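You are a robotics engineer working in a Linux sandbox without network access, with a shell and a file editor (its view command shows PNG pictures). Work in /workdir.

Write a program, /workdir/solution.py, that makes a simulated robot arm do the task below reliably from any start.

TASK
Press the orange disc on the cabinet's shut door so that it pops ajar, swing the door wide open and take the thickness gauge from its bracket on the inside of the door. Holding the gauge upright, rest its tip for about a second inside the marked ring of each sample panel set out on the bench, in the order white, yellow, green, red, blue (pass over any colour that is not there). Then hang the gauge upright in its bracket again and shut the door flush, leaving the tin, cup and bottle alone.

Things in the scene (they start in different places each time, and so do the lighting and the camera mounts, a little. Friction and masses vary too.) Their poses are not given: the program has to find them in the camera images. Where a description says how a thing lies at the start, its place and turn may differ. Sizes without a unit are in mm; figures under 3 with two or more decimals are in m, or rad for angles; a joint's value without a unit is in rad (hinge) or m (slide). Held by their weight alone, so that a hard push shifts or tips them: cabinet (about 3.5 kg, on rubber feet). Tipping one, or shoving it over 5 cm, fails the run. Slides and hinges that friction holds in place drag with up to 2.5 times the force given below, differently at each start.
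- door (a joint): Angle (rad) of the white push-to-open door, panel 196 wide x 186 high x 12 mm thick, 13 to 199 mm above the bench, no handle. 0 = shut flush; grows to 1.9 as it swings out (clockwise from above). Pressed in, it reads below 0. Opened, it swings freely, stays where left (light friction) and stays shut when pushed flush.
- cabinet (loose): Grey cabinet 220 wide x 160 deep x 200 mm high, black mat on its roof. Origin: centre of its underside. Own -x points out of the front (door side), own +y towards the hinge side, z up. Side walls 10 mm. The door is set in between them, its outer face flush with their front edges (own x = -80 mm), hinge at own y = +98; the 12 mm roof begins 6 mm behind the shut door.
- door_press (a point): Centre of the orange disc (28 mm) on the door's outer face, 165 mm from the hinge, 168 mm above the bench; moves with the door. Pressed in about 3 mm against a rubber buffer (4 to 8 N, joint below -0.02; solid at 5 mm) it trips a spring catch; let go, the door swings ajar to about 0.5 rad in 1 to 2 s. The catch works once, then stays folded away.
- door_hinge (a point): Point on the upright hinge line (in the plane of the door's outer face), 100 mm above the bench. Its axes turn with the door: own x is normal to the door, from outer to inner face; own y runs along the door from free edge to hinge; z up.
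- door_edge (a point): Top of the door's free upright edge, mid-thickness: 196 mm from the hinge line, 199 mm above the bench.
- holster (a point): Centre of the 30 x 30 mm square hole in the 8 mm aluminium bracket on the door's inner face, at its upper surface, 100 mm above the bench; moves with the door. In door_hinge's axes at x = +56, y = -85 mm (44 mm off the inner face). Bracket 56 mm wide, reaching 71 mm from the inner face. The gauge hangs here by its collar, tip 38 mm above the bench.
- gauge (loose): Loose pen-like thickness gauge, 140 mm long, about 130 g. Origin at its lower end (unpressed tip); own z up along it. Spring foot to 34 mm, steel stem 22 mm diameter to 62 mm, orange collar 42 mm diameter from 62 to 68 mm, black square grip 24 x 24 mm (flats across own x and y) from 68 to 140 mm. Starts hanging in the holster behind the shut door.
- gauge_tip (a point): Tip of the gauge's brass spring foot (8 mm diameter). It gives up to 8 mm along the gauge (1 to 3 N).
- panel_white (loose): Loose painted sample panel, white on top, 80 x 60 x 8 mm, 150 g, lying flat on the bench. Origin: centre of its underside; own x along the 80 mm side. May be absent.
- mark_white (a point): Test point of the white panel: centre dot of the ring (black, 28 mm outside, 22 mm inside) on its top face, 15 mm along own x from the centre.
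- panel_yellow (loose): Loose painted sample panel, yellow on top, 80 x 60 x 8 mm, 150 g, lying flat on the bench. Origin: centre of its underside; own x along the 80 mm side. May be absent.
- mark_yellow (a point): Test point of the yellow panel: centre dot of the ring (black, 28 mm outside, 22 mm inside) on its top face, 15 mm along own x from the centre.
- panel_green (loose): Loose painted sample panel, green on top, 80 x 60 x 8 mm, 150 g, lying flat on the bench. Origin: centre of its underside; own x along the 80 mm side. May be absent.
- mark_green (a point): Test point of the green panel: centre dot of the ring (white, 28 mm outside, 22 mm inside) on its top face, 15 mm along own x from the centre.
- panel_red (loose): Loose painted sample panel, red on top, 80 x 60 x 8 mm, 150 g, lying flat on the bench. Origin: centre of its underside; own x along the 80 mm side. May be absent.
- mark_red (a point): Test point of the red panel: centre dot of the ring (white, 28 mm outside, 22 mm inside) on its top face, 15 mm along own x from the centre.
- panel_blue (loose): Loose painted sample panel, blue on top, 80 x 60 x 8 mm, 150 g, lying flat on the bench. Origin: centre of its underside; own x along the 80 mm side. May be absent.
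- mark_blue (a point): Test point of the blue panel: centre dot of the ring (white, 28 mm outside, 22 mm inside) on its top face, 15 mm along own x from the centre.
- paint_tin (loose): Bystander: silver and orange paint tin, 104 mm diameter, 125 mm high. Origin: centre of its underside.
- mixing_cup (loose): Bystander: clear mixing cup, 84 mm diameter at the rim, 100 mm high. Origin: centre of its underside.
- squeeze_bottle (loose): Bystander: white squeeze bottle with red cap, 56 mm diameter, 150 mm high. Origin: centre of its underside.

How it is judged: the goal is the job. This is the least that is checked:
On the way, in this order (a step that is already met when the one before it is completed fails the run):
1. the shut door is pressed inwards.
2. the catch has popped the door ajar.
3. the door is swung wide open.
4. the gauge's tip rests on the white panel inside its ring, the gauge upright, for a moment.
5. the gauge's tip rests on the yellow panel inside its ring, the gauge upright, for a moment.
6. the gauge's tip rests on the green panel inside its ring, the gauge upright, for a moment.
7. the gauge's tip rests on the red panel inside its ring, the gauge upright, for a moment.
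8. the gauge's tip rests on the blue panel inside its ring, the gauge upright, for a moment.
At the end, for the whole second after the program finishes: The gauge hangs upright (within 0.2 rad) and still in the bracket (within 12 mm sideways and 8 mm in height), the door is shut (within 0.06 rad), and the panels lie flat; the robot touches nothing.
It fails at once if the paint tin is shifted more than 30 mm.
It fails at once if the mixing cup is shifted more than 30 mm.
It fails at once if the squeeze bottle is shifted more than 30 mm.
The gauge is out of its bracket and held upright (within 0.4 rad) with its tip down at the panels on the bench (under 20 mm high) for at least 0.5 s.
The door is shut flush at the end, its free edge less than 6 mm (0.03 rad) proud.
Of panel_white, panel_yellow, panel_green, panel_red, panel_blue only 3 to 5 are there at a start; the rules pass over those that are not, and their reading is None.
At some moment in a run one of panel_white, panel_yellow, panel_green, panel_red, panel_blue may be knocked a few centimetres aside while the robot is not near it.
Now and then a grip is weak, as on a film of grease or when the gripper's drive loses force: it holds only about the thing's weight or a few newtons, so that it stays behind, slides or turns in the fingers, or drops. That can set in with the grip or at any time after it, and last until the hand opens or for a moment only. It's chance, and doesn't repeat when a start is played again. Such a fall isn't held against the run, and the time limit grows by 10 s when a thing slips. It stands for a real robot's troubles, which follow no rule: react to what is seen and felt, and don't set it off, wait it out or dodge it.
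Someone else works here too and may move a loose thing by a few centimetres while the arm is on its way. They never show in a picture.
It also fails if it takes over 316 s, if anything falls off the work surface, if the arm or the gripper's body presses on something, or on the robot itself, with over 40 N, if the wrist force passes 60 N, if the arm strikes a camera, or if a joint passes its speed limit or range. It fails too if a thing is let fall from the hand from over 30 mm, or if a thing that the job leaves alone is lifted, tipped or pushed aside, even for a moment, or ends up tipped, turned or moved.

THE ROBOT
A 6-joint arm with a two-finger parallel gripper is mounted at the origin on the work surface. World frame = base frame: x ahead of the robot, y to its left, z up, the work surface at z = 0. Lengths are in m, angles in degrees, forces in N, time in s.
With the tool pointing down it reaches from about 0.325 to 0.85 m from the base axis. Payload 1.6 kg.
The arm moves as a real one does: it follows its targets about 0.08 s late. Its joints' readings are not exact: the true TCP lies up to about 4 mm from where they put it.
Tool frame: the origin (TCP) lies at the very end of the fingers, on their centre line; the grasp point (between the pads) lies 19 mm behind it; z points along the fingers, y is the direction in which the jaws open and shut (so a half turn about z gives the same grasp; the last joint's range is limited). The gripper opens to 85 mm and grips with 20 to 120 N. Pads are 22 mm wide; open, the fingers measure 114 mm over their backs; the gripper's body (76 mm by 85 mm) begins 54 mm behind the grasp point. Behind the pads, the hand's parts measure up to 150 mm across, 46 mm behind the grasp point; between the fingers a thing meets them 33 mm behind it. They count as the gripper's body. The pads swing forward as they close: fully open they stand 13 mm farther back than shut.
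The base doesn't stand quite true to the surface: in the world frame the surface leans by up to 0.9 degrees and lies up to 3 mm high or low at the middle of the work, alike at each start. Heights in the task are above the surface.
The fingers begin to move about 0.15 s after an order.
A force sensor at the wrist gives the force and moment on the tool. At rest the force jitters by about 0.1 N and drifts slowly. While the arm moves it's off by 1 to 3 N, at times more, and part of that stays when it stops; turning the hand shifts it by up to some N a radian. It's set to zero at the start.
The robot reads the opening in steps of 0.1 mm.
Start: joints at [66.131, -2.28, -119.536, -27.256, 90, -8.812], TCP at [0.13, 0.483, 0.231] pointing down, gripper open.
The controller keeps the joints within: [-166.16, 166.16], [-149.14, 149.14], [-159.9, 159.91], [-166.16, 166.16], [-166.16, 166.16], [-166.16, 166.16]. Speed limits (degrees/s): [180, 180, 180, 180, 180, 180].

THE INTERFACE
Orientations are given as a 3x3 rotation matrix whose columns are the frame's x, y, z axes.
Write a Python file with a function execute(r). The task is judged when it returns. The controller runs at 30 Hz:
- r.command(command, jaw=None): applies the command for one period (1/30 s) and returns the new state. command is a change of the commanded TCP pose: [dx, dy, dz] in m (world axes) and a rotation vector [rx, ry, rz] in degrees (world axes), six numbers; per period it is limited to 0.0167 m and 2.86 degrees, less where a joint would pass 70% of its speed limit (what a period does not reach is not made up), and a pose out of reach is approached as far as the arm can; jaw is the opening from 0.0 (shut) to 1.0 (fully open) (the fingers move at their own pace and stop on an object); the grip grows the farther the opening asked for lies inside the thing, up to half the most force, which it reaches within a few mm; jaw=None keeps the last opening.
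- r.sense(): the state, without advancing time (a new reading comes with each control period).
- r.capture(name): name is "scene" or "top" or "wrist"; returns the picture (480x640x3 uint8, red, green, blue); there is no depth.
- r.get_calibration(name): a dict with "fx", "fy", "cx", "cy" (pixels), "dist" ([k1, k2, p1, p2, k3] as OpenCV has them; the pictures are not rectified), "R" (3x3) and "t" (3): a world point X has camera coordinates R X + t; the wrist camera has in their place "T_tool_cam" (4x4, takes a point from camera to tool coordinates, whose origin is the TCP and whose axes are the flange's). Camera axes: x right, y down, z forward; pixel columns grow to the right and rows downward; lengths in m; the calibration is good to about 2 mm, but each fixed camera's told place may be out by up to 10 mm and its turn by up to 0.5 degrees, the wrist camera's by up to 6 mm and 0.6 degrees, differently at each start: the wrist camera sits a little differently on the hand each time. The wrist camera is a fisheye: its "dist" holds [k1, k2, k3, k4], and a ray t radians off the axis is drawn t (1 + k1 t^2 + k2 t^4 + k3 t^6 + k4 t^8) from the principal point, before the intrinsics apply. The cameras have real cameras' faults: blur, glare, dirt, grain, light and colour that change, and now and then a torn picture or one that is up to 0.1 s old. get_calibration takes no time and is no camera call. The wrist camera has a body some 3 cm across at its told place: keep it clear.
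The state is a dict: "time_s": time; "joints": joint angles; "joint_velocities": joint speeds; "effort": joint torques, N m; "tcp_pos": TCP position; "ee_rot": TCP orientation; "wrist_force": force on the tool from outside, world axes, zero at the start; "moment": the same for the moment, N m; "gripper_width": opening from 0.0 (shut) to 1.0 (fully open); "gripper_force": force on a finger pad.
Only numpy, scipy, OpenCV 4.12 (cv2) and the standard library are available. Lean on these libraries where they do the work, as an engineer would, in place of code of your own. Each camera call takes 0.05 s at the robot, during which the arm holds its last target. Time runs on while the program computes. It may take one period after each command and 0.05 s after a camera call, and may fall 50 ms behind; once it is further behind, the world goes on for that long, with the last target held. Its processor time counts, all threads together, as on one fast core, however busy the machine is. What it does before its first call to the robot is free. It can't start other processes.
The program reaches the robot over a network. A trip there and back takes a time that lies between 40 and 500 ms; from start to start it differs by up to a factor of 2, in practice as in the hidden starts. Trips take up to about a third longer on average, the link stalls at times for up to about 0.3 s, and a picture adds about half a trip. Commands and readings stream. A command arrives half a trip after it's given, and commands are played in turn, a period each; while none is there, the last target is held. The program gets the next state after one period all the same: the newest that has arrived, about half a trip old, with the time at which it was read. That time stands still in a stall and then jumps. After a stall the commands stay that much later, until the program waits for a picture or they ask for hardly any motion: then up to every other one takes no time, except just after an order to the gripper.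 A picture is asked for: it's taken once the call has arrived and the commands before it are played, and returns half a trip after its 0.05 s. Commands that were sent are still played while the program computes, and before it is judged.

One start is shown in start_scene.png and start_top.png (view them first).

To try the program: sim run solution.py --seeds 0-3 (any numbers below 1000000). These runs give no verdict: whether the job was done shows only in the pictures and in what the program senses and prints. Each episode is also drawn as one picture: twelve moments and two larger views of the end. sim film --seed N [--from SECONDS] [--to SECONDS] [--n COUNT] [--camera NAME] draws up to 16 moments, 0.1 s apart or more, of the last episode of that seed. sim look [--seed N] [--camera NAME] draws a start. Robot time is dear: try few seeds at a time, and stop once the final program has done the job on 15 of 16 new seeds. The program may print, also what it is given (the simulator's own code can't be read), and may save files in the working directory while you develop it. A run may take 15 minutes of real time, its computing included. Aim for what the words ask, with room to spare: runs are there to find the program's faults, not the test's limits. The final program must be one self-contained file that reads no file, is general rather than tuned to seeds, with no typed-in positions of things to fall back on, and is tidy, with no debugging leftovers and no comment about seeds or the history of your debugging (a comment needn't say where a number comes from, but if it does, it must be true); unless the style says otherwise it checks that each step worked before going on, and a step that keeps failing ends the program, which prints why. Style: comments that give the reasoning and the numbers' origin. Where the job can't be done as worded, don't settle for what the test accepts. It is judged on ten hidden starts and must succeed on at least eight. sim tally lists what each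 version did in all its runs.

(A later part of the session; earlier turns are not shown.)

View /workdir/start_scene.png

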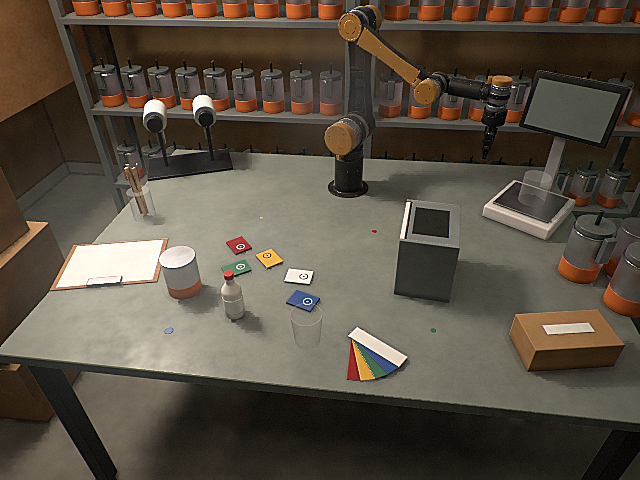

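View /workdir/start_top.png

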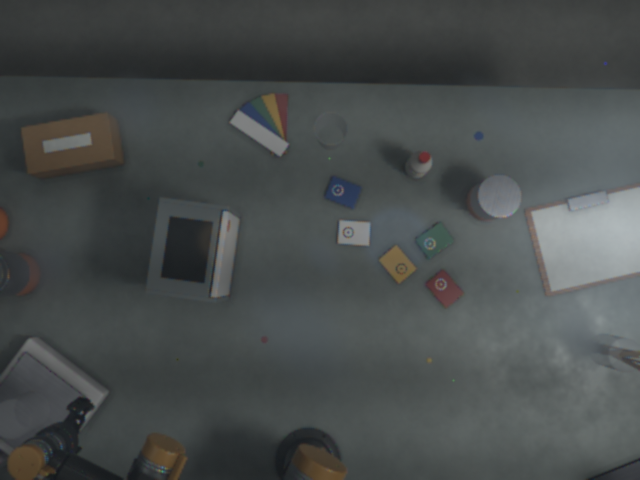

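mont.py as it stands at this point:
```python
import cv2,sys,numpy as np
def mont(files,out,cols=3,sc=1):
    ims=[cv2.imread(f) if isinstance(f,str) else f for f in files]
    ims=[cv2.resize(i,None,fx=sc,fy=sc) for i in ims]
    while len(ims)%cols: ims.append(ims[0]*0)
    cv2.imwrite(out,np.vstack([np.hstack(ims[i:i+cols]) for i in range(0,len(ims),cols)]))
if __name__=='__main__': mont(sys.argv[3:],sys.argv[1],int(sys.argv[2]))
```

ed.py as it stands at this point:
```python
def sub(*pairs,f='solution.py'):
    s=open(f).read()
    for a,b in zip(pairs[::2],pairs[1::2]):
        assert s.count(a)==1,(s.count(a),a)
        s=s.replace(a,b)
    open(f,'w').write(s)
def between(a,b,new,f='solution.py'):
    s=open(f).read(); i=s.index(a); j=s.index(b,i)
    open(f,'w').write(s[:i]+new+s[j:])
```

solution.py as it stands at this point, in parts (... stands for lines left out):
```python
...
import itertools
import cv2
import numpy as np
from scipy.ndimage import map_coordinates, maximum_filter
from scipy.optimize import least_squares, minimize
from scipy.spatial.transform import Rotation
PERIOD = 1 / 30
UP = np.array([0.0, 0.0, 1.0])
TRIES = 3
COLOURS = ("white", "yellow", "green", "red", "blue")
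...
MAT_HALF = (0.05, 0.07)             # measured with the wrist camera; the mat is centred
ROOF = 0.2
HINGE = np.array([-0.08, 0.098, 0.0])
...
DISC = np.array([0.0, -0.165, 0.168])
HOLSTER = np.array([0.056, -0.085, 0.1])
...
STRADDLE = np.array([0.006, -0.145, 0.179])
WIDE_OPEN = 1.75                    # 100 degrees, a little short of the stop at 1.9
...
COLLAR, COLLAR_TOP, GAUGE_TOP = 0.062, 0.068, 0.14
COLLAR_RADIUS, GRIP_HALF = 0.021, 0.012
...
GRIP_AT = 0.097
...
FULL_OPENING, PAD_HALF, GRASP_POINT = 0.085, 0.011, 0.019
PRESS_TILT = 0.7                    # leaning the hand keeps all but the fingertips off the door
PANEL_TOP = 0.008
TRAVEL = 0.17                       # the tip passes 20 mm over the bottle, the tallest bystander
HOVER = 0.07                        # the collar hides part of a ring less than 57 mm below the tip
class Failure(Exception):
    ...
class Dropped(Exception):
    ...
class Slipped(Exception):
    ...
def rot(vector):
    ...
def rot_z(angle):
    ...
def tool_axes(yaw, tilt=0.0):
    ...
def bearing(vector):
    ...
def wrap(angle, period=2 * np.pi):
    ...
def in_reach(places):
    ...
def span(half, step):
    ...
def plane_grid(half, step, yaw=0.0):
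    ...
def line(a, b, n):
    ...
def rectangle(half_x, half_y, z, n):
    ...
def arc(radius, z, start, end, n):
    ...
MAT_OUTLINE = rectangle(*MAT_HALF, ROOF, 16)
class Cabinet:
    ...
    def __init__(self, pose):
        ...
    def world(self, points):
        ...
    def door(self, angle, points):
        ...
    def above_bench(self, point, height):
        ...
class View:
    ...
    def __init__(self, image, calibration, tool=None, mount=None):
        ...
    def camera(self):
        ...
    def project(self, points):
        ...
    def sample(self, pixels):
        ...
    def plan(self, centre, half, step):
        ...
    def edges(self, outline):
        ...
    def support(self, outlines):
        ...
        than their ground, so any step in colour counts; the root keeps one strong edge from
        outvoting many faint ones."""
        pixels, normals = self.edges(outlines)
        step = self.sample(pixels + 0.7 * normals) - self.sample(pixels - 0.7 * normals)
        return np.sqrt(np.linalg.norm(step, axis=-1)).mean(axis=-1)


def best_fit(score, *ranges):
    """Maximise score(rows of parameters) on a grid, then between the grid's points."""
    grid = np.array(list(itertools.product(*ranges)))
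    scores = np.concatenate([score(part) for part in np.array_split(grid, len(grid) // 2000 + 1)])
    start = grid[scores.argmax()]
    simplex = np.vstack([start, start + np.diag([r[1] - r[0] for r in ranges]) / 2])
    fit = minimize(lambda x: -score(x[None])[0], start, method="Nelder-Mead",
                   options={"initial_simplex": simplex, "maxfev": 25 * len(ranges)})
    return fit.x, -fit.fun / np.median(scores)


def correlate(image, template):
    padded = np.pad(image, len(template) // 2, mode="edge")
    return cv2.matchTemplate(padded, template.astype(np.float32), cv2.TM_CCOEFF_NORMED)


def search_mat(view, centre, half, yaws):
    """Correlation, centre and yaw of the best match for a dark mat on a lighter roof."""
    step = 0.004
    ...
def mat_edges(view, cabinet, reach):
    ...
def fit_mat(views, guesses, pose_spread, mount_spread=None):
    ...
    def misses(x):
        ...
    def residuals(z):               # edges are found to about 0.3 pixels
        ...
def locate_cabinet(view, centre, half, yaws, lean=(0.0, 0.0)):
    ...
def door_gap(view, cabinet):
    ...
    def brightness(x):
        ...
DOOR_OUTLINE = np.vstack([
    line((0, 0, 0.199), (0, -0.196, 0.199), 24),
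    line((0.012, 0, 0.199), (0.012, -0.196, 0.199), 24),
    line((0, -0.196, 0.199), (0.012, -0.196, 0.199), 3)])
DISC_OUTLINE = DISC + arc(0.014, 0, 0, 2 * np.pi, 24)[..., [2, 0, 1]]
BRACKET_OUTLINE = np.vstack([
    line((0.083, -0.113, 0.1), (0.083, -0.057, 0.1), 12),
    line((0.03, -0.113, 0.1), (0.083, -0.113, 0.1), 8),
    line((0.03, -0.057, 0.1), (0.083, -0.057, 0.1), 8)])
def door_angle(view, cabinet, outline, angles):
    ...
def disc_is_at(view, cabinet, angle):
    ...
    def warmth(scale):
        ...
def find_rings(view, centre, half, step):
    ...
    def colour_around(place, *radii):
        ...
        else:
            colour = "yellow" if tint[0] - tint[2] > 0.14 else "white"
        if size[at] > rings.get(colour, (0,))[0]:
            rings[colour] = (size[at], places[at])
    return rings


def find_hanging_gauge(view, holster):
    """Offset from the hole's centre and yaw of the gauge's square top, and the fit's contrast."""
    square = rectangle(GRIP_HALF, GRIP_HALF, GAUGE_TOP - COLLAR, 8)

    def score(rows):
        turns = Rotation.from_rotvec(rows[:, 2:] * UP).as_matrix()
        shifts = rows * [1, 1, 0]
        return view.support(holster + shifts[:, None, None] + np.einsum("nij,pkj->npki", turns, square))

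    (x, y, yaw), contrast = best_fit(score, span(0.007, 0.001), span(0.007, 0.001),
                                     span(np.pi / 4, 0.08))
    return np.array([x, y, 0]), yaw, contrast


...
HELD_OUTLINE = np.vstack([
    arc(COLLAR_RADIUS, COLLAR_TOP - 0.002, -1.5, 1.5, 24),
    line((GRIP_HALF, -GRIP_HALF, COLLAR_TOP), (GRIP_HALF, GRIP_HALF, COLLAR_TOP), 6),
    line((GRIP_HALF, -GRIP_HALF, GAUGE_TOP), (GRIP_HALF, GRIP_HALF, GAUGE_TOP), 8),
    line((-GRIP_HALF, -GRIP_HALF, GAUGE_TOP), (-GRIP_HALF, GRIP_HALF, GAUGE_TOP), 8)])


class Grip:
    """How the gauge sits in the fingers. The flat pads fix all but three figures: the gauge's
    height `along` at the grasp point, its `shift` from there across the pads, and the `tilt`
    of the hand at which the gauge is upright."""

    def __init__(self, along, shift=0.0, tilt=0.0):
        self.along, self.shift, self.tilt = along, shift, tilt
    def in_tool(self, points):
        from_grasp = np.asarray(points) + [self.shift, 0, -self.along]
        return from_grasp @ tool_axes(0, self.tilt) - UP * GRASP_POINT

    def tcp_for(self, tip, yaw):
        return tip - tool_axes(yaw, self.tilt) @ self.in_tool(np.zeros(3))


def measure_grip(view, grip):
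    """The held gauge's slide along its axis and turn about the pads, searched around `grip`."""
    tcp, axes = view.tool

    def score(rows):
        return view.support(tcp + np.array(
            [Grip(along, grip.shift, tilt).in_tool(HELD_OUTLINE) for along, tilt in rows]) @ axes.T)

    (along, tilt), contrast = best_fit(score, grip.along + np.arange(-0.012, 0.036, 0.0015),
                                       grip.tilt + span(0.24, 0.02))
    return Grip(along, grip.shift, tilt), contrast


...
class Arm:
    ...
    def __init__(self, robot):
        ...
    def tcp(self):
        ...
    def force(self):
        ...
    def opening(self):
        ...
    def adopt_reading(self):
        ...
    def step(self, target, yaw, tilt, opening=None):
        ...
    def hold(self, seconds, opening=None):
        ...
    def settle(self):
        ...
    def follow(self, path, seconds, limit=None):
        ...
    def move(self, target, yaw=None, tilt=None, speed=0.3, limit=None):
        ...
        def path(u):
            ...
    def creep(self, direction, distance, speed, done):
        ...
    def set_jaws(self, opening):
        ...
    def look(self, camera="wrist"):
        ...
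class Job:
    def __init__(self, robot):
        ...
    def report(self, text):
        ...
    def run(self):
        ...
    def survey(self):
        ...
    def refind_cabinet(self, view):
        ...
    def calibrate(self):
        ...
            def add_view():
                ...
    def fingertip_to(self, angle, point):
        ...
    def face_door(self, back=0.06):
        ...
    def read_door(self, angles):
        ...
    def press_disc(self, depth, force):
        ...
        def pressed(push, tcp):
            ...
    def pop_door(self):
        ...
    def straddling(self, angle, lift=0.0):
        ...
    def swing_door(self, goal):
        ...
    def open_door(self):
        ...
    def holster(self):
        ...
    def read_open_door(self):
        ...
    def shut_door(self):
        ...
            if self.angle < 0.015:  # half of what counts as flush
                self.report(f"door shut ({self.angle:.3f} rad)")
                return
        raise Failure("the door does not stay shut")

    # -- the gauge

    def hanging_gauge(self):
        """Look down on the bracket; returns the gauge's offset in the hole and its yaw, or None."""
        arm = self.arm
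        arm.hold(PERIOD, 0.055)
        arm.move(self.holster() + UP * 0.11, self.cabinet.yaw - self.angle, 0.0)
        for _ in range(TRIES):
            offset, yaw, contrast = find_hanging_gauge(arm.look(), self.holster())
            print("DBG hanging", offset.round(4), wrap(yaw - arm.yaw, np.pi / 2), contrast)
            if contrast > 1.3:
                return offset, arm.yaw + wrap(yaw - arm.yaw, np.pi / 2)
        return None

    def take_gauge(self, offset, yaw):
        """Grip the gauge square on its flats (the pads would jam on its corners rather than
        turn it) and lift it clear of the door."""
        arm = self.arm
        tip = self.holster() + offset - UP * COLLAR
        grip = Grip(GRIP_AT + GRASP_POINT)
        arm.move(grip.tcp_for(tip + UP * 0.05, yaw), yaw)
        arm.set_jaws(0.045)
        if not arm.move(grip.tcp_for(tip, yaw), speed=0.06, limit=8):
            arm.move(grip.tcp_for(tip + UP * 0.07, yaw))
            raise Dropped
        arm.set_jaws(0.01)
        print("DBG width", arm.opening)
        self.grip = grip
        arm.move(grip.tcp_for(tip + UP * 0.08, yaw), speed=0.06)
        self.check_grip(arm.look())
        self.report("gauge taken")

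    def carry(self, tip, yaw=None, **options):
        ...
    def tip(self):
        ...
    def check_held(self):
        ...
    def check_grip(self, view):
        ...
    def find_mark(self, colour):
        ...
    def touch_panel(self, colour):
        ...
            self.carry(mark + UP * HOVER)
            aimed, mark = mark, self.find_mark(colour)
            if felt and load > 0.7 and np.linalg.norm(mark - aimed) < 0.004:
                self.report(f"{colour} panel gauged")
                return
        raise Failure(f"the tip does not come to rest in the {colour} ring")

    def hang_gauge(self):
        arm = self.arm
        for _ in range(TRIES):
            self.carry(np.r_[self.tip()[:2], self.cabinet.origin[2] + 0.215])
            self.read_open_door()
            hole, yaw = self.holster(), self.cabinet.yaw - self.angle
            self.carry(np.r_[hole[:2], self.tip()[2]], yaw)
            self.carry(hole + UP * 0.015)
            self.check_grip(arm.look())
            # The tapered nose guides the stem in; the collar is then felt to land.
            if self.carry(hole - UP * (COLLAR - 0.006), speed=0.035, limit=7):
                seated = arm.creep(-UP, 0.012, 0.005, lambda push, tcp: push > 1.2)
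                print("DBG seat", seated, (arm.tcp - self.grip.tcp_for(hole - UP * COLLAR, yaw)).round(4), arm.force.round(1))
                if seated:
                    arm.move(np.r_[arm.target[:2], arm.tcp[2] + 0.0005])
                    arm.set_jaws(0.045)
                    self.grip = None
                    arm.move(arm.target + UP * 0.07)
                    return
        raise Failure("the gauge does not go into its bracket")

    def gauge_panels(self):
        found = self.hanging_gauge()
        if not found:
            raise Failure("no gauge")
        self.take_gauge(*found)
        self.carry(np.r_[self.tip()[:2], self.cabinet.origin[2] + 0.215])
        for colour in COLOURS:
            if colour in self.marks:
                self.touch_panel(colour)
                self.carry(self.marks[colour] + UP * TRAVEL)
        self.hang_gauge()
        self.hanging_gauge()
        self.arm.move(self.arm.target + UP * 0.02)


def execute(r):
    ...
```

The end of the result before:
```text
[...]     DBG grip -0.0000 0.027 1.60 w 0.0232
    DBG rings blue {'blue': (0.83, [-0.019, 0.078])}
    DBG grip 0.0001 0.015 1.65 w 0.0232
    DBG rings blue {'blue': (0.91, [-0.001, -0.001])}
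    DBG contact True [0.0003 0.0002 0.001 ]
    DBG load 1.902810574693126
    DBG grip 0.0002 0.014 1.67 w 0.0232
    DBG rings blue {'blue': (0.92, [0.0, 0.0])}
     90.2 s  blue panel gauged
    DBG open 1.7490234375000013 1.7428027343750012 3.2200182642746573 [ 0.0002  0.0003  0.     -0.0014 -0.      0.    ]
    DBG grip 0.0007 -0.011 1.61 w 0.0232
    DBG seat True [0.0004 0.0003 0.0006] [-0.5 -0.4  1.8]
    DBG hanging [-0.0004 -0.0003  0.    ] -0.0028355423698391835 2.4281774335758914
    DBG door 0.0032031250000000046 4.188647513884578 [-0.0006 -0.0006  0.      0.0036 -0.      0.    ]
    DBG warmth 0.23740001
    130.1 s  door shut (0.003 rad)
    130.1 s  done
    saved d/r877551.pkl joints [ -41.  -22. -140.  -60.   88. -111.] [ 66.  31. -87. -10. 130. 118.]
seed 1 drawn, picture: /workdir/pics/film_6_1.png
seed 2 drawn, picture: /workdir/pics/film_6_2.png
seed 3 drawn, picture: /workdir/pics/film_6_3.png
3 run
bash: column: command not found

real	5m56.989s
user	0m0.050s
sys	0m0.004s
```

```bash
cd /workdir; cat > dbg.py <<'E'
from solution import *
import pickle
from mont import mont
np.set_printoptions(precision=4,suppress=True,linewidth=200)
def load(n):
    V,L=pickle.load(open(f'd/r{n}.pkl','rb'))
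    for d in V: d['v']=View(d['im'],d['cal'],d['tool'],d['mount'])
    return V,L
def crop(v,P,k=7,size=(480,600),txt='',draw=True,g=.7):
    I=cv2.resize(((v.rgb[...,::-1]/255)**g*255).astype('u1'),None,fx=k,fy=k,interpolation=cv2.INTER_CUBIC);u=v.project(P.reshape(-1,3))
    if draw:
      for p in u: cv2.circle(I,tuple(((p+.5)*k-.5).round().astype(int)),2,(0,255,0),-1)
    I=cv2.getRectSubPix(I,size,tuple(map(float,(u.max(0)+u.min(0))/2*k)));cv2.putText(I,txt,(3,20),0,.7,(255,0,255),2);return I
E
cat > a6.py <<'E'
from dbg import *
ims=[]
for n in ('426061','527823','877551'):
    V,L=load(n)
    for d in [d for d in V if d['who']=='hanging_gauge']:
        h=Cabinet(d['cab']).door(d['angle'],HOLSTER);o,y,c=find_hanging_gauge(d['v'],h)
        ims.append(crop(d['v'],h+o+rectangle(.012,.012,.078,4)[:,0]@rot_z(y).T))
    for d in [d for d in V if d['who'] in('take_gauge','find_mark')][:3:2]:
        g=Grip(**d['grip']);ims.append(crop(d['v'],d['tool'][0]+g.in_tool(HELD_OUTLINE[::2,0])@d['tool'][1].T))
mont(ims,'t.png',4)
E
python a6.py
```

View /workdir/t.png

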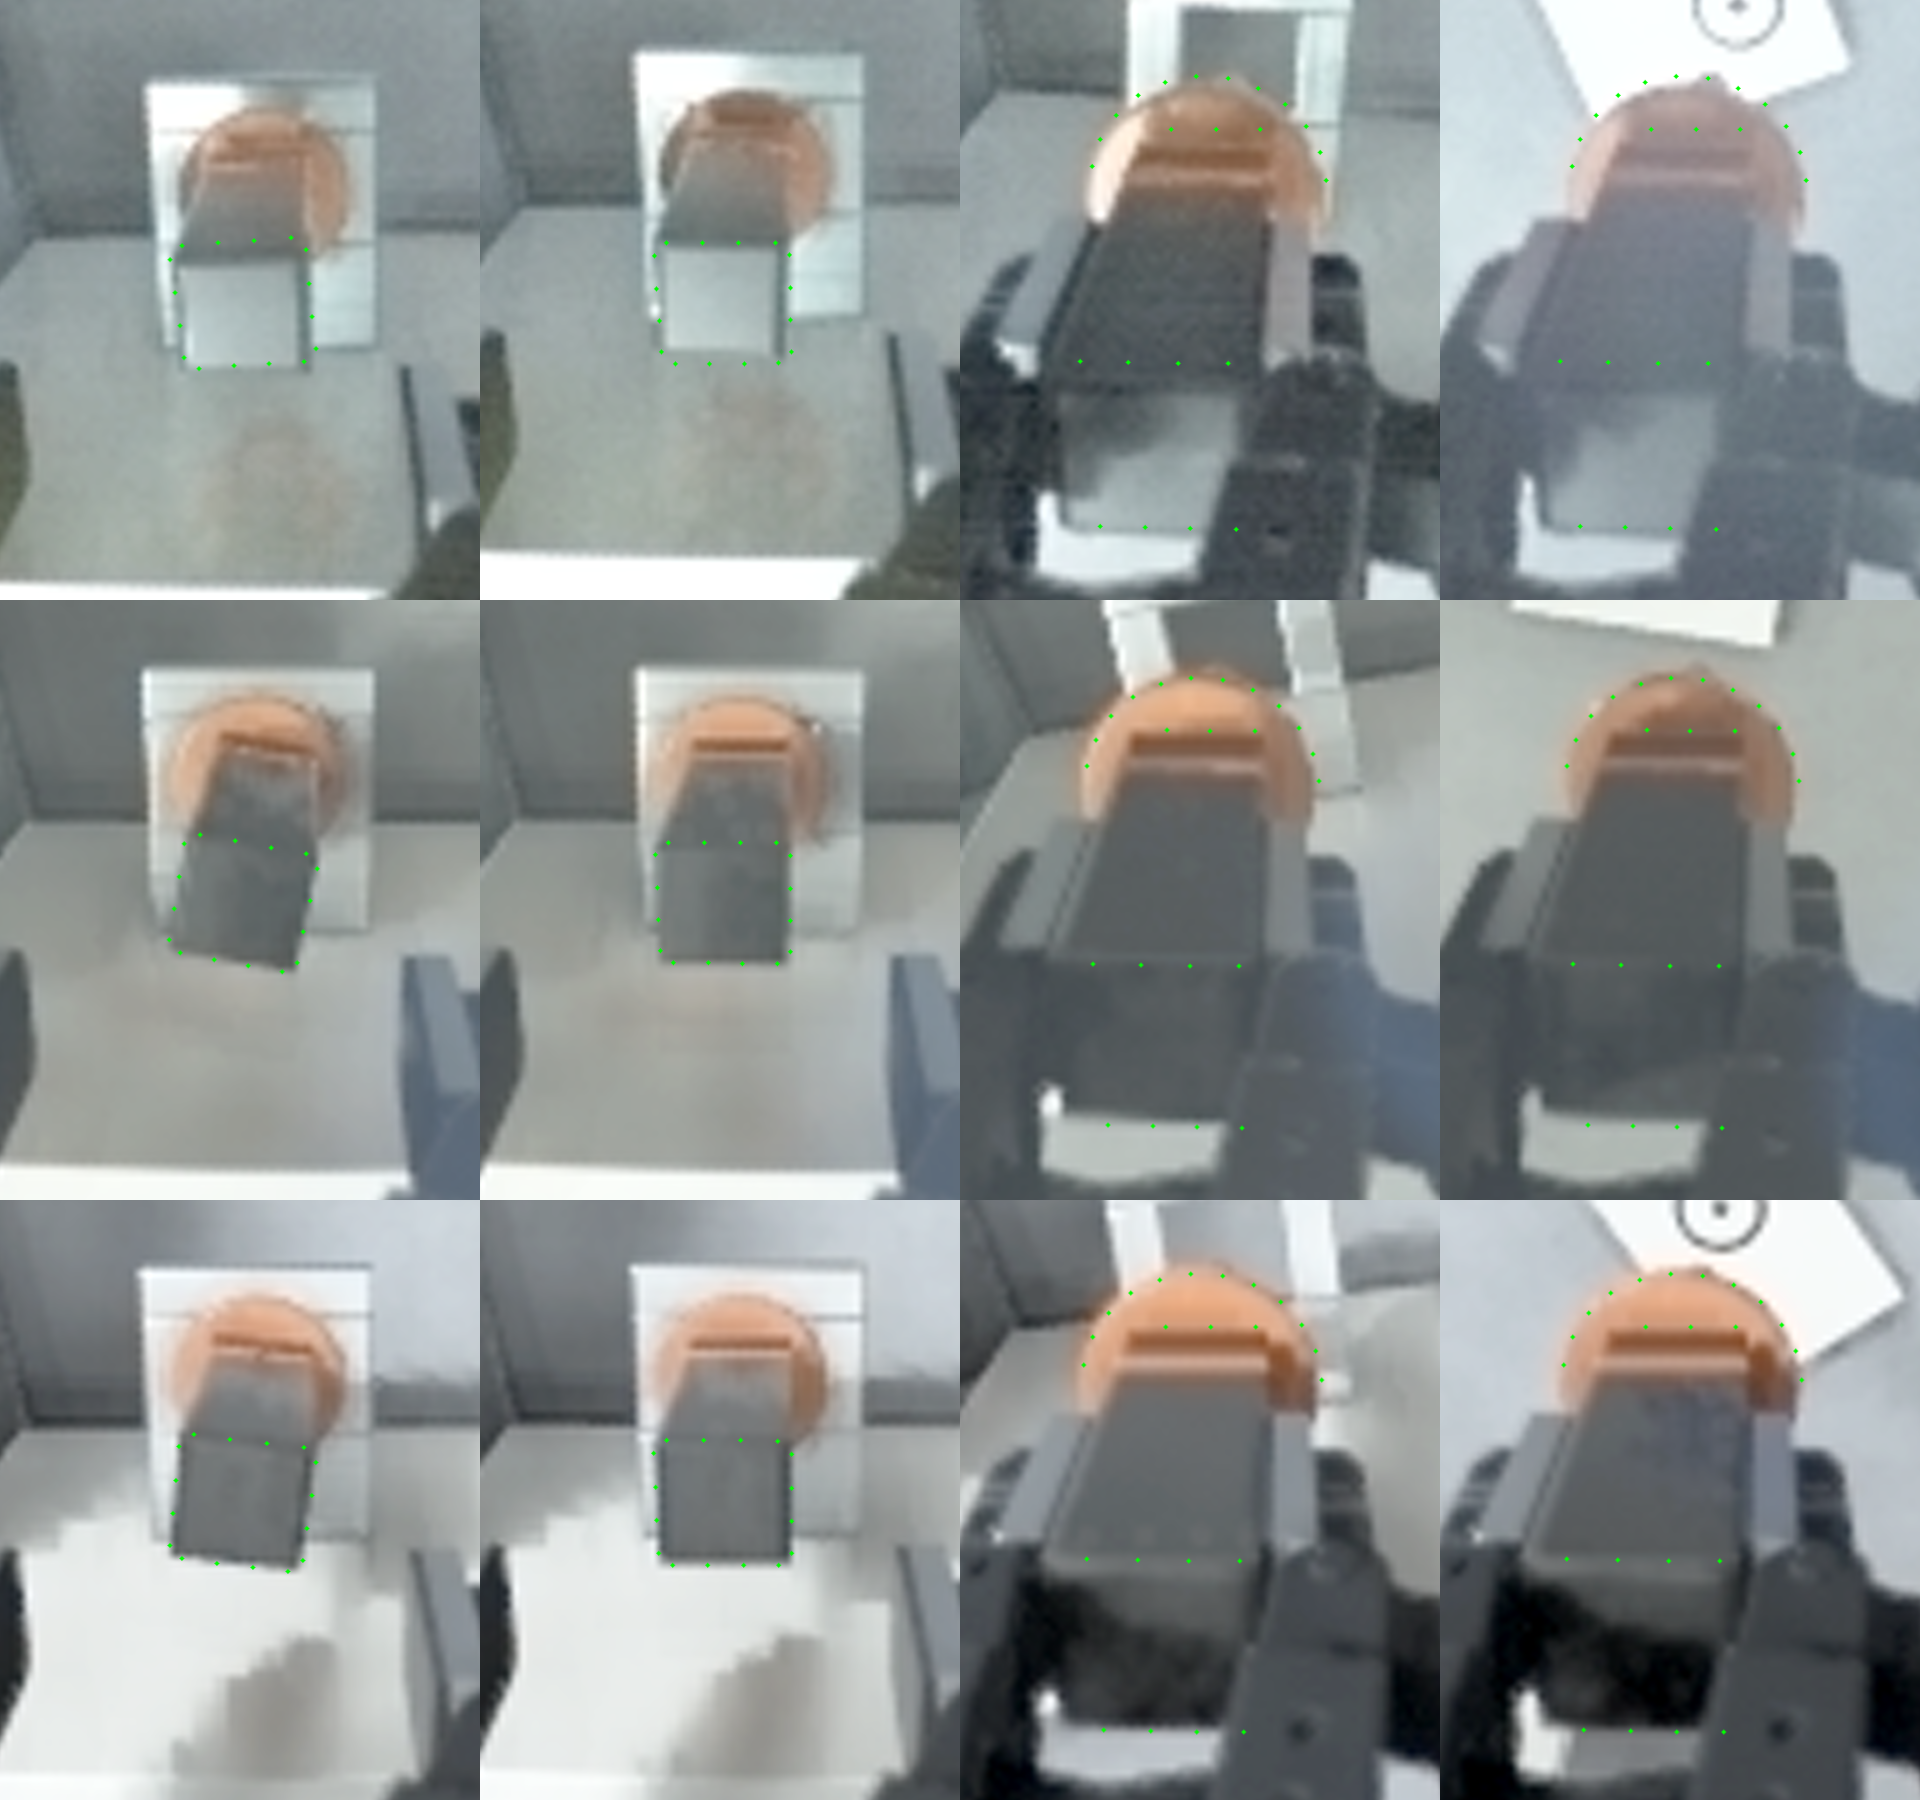

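```bash
cd /workdir; python - <<'E'
from ed import *
between('def find_hanging_gauge','class Grip','''# The gauge from above, with its own x towards the camera. The grip's edges are chamfered by
# about 1.5 mm (measured in wrist pictures), so its flat top is smaller than its section.
FLAT_HALF = GRIP_HALF - 0.0015
COLLAR_OUTLINE = arc(COLLAR_RADIUS, COLLAR_TOP - 0.002, -1.5, 1.5, 24)
GRIP_FOOT = line((GRIP_HALF, -GRIP_HALF, 0.0695), (GRIP_HALF, GRIP_HALF, 0.0695), 8)
HANGING_OUTLINE = np.vstack([COLLAR_OUTLINE, GRIP_FOOT, rectangle(FLAT_HALF, FLAT_HALF, GAUGE_TOP, 6),
                             rectangle(GRIP_HALF, GRIP_HALF, GAUGE_TOP - 0.0015, 6)])
# Of the top, the fingers leave only the far edge standing out against the bench.
HELD_OUTLINE = np.vstack([COLLAR_OUTLINE, GRIP_FOOT,
                          line((-FLAT_HALF, -0.01, GAUGE_TOP), (-FLAT_HALF, 0.004, GAUGE_TOP), 10)])


def placed(outline, origins, turns):
    """One copy of an outline for each origin and Rotation."""
    return origins[:, None, None] + np.einsum("nij,pkj->npki", turns.as_matrix(), outline)


def find_hanging_gauge(view, holster, facing):
    """The tip's place and the yaw, within 45 degrees of `facing`, of a gauge hanging in the
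    bracket, and the fit's contrast. The stem has 4 mm of play in the hole."""
    def score(rows):
        return view.support(placed(HANGING_OUTLINE, holster - UP * COLLAR + rows * [1, 1, 0],
                                   Rotation.from_rotvec(rows * UP)))

    (x, y, yaw), contrast = best_fit(score, span(0.007, 0.001), span(0.007, 0.001),
                                     facing + span(np.pi / 4, 0.08))
    return holster + [x, y, -COLLAR], yaw, contrast


''')
between('def measure_grip','# ------','''def measure_grip(view, alongs, shifts, tilts):
    """The grip within these ranges that best fits a wrist view, and the fit's contrast."""
    tcp, axes = view.tool

    def score(rows):
        return view.support(tcp + np.array([Grip(*row).in_tool(HELD_OUTLINE) for row in rows]) @ axes.T)

    figures, contrast = best_fit(score, alongs, shifts, tilts)
    return Grip(*figures), contrast


''')
between('def best_fit','def correlate','''def best_fit(score, *ranges):
    """Maximise score(rows of figures) on a grid, then between the grid's points; a range of one
    value stays fixed. Returns the figures and their score over the grid's median (the contrast)."""
    grid = np.array(list(itertools.product(*ranges)))
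    scores = np.concatenate([score(part) for part in np.array_split(grid, len(grid) // 2000 + 1)])
    start = grid[scores.argmax()]
    steps = np.array([row * (r[1] - r[0]) for row, r in zip(np.eye(len(ranges)), ranges) if len(r) > 1])
    simplex = np.vstack([np.zeros(len(steps)), np.eye(len(steps)) / 2])
    fit = minimize(lambda z: -score((start + z @ steps)[None])[0], simplex[0], method="Nelder-Mead",
                   options={"initial_simplex": simplex, "maxfev": 30 * len(steps)})
    return start + fit.x @ steps, -fit.fun / np.median(scores)


''')
E
cat > a7.py <<'E'
from dbg import *
for n in ('426061','527823','877551'):
    V,L=load(n);sh=0
    for d in V:
        if d['who']=='hanging_gauge':
            c=Cabinet(d['cab']);h=c.door(d['angle'],HOLSTER);t,y,k=find_hanging_gauge(d['v'],h,c.yaw-d['angle']);print(n,(t-h)@rot_z(y),y-c.yaw+d['angle'],k)
        if d['who']=='take_gauge':
            g,k=measure_grip(d['v'],[.116],span(.008,.0005),[0]);sh=g.shift;print('shift',sh,k)
        if d['who'] in('find_mark','hang_gauge'):
            g,k=measure_grip(d['v'],.116+np.arange(-.012,.036,.0015),[sh],span(.24,.02));print('  %.1f %.3f %.2f'%(g.along*1000-116,g.tilt,k),end=';')
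    print()
E
python a7.py
```

```text
426061 [ 0.0011 -0.0013 -0.062 ] 0.07690415796124883 1.5305057328446634
shift -0.0026811523437500003 1.3968365319427232
  -5.8 -0.081 1.80;  -5.8 -0.077 1.83;  -5.9 -0.075 1.83;  -5.8 -0.083 1.64;  -5.9 -0.077 1.58;  -5.8 -0.080 1.60;  -5.9 -0.081 1.57;  -5.8 -0.080 1.57;  -5.8 -0.077 1.60;  -5.9 -0.083 1.62;  -5.8 -0.081 1.51;  -5.8 -0.082 1.50;  -6.1 -0.058 1.60;426061 [-0.0022 -0.0008 -0.062 ] -0.01965654572247244 1.5393153247091231

527823 [ 0.0004 -0.0013 -0.062 ] -0.18029041271042434 1.466906005229856
shift -0.0005155029296875 1.6388628694519818
  0.1 -0.026 1.66;  -0.1 -0.001 1.60;  0.3 -0.028 1.73;  0.3 -0.033 1.75;  0.2 -0.031 1.77;  0.2 -0.030 1.77;  0.2 -0.027 1.78;  -0.2 -0.003 1.75;  -0.2 -0.003 1.74;  -0.2 -0.004 1.72;  -0.2 -0.003 1.66;  -0.2 -0.003 1.68;  0.1 -0.027 1.85;527823 [-0.0002 -0.0001 -0.062 ] -0.0037677125147599355 1.5269532497266887

877551 [ 0.0004 -0.0011 -0.062 ] -0.12117143401334673 1.68766661068802
shift -0.0007832031250000003 1.5284757249669014
  0.1 -0.029 1.66;  0.1 -0.025 1.73;  0.1 -0.027 1.73;  -0.0 -0.015 1.81;  -0.1 -0.014 1.66;  -0.0 -0.018 1.67;  0.2 -0.030 1.83;  -0.3 0.001 1.77;  -0.3 0.001 1.77;  0.2 -0.032 1.74;  -0.2 -0.009 1.70;  -0.2 -0.009 1.71;  -3.3 0.135 1.71;877551 [-0.0005  0.0002 -0.062 ] 0.01374162050110228 1.6446263618590908
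```

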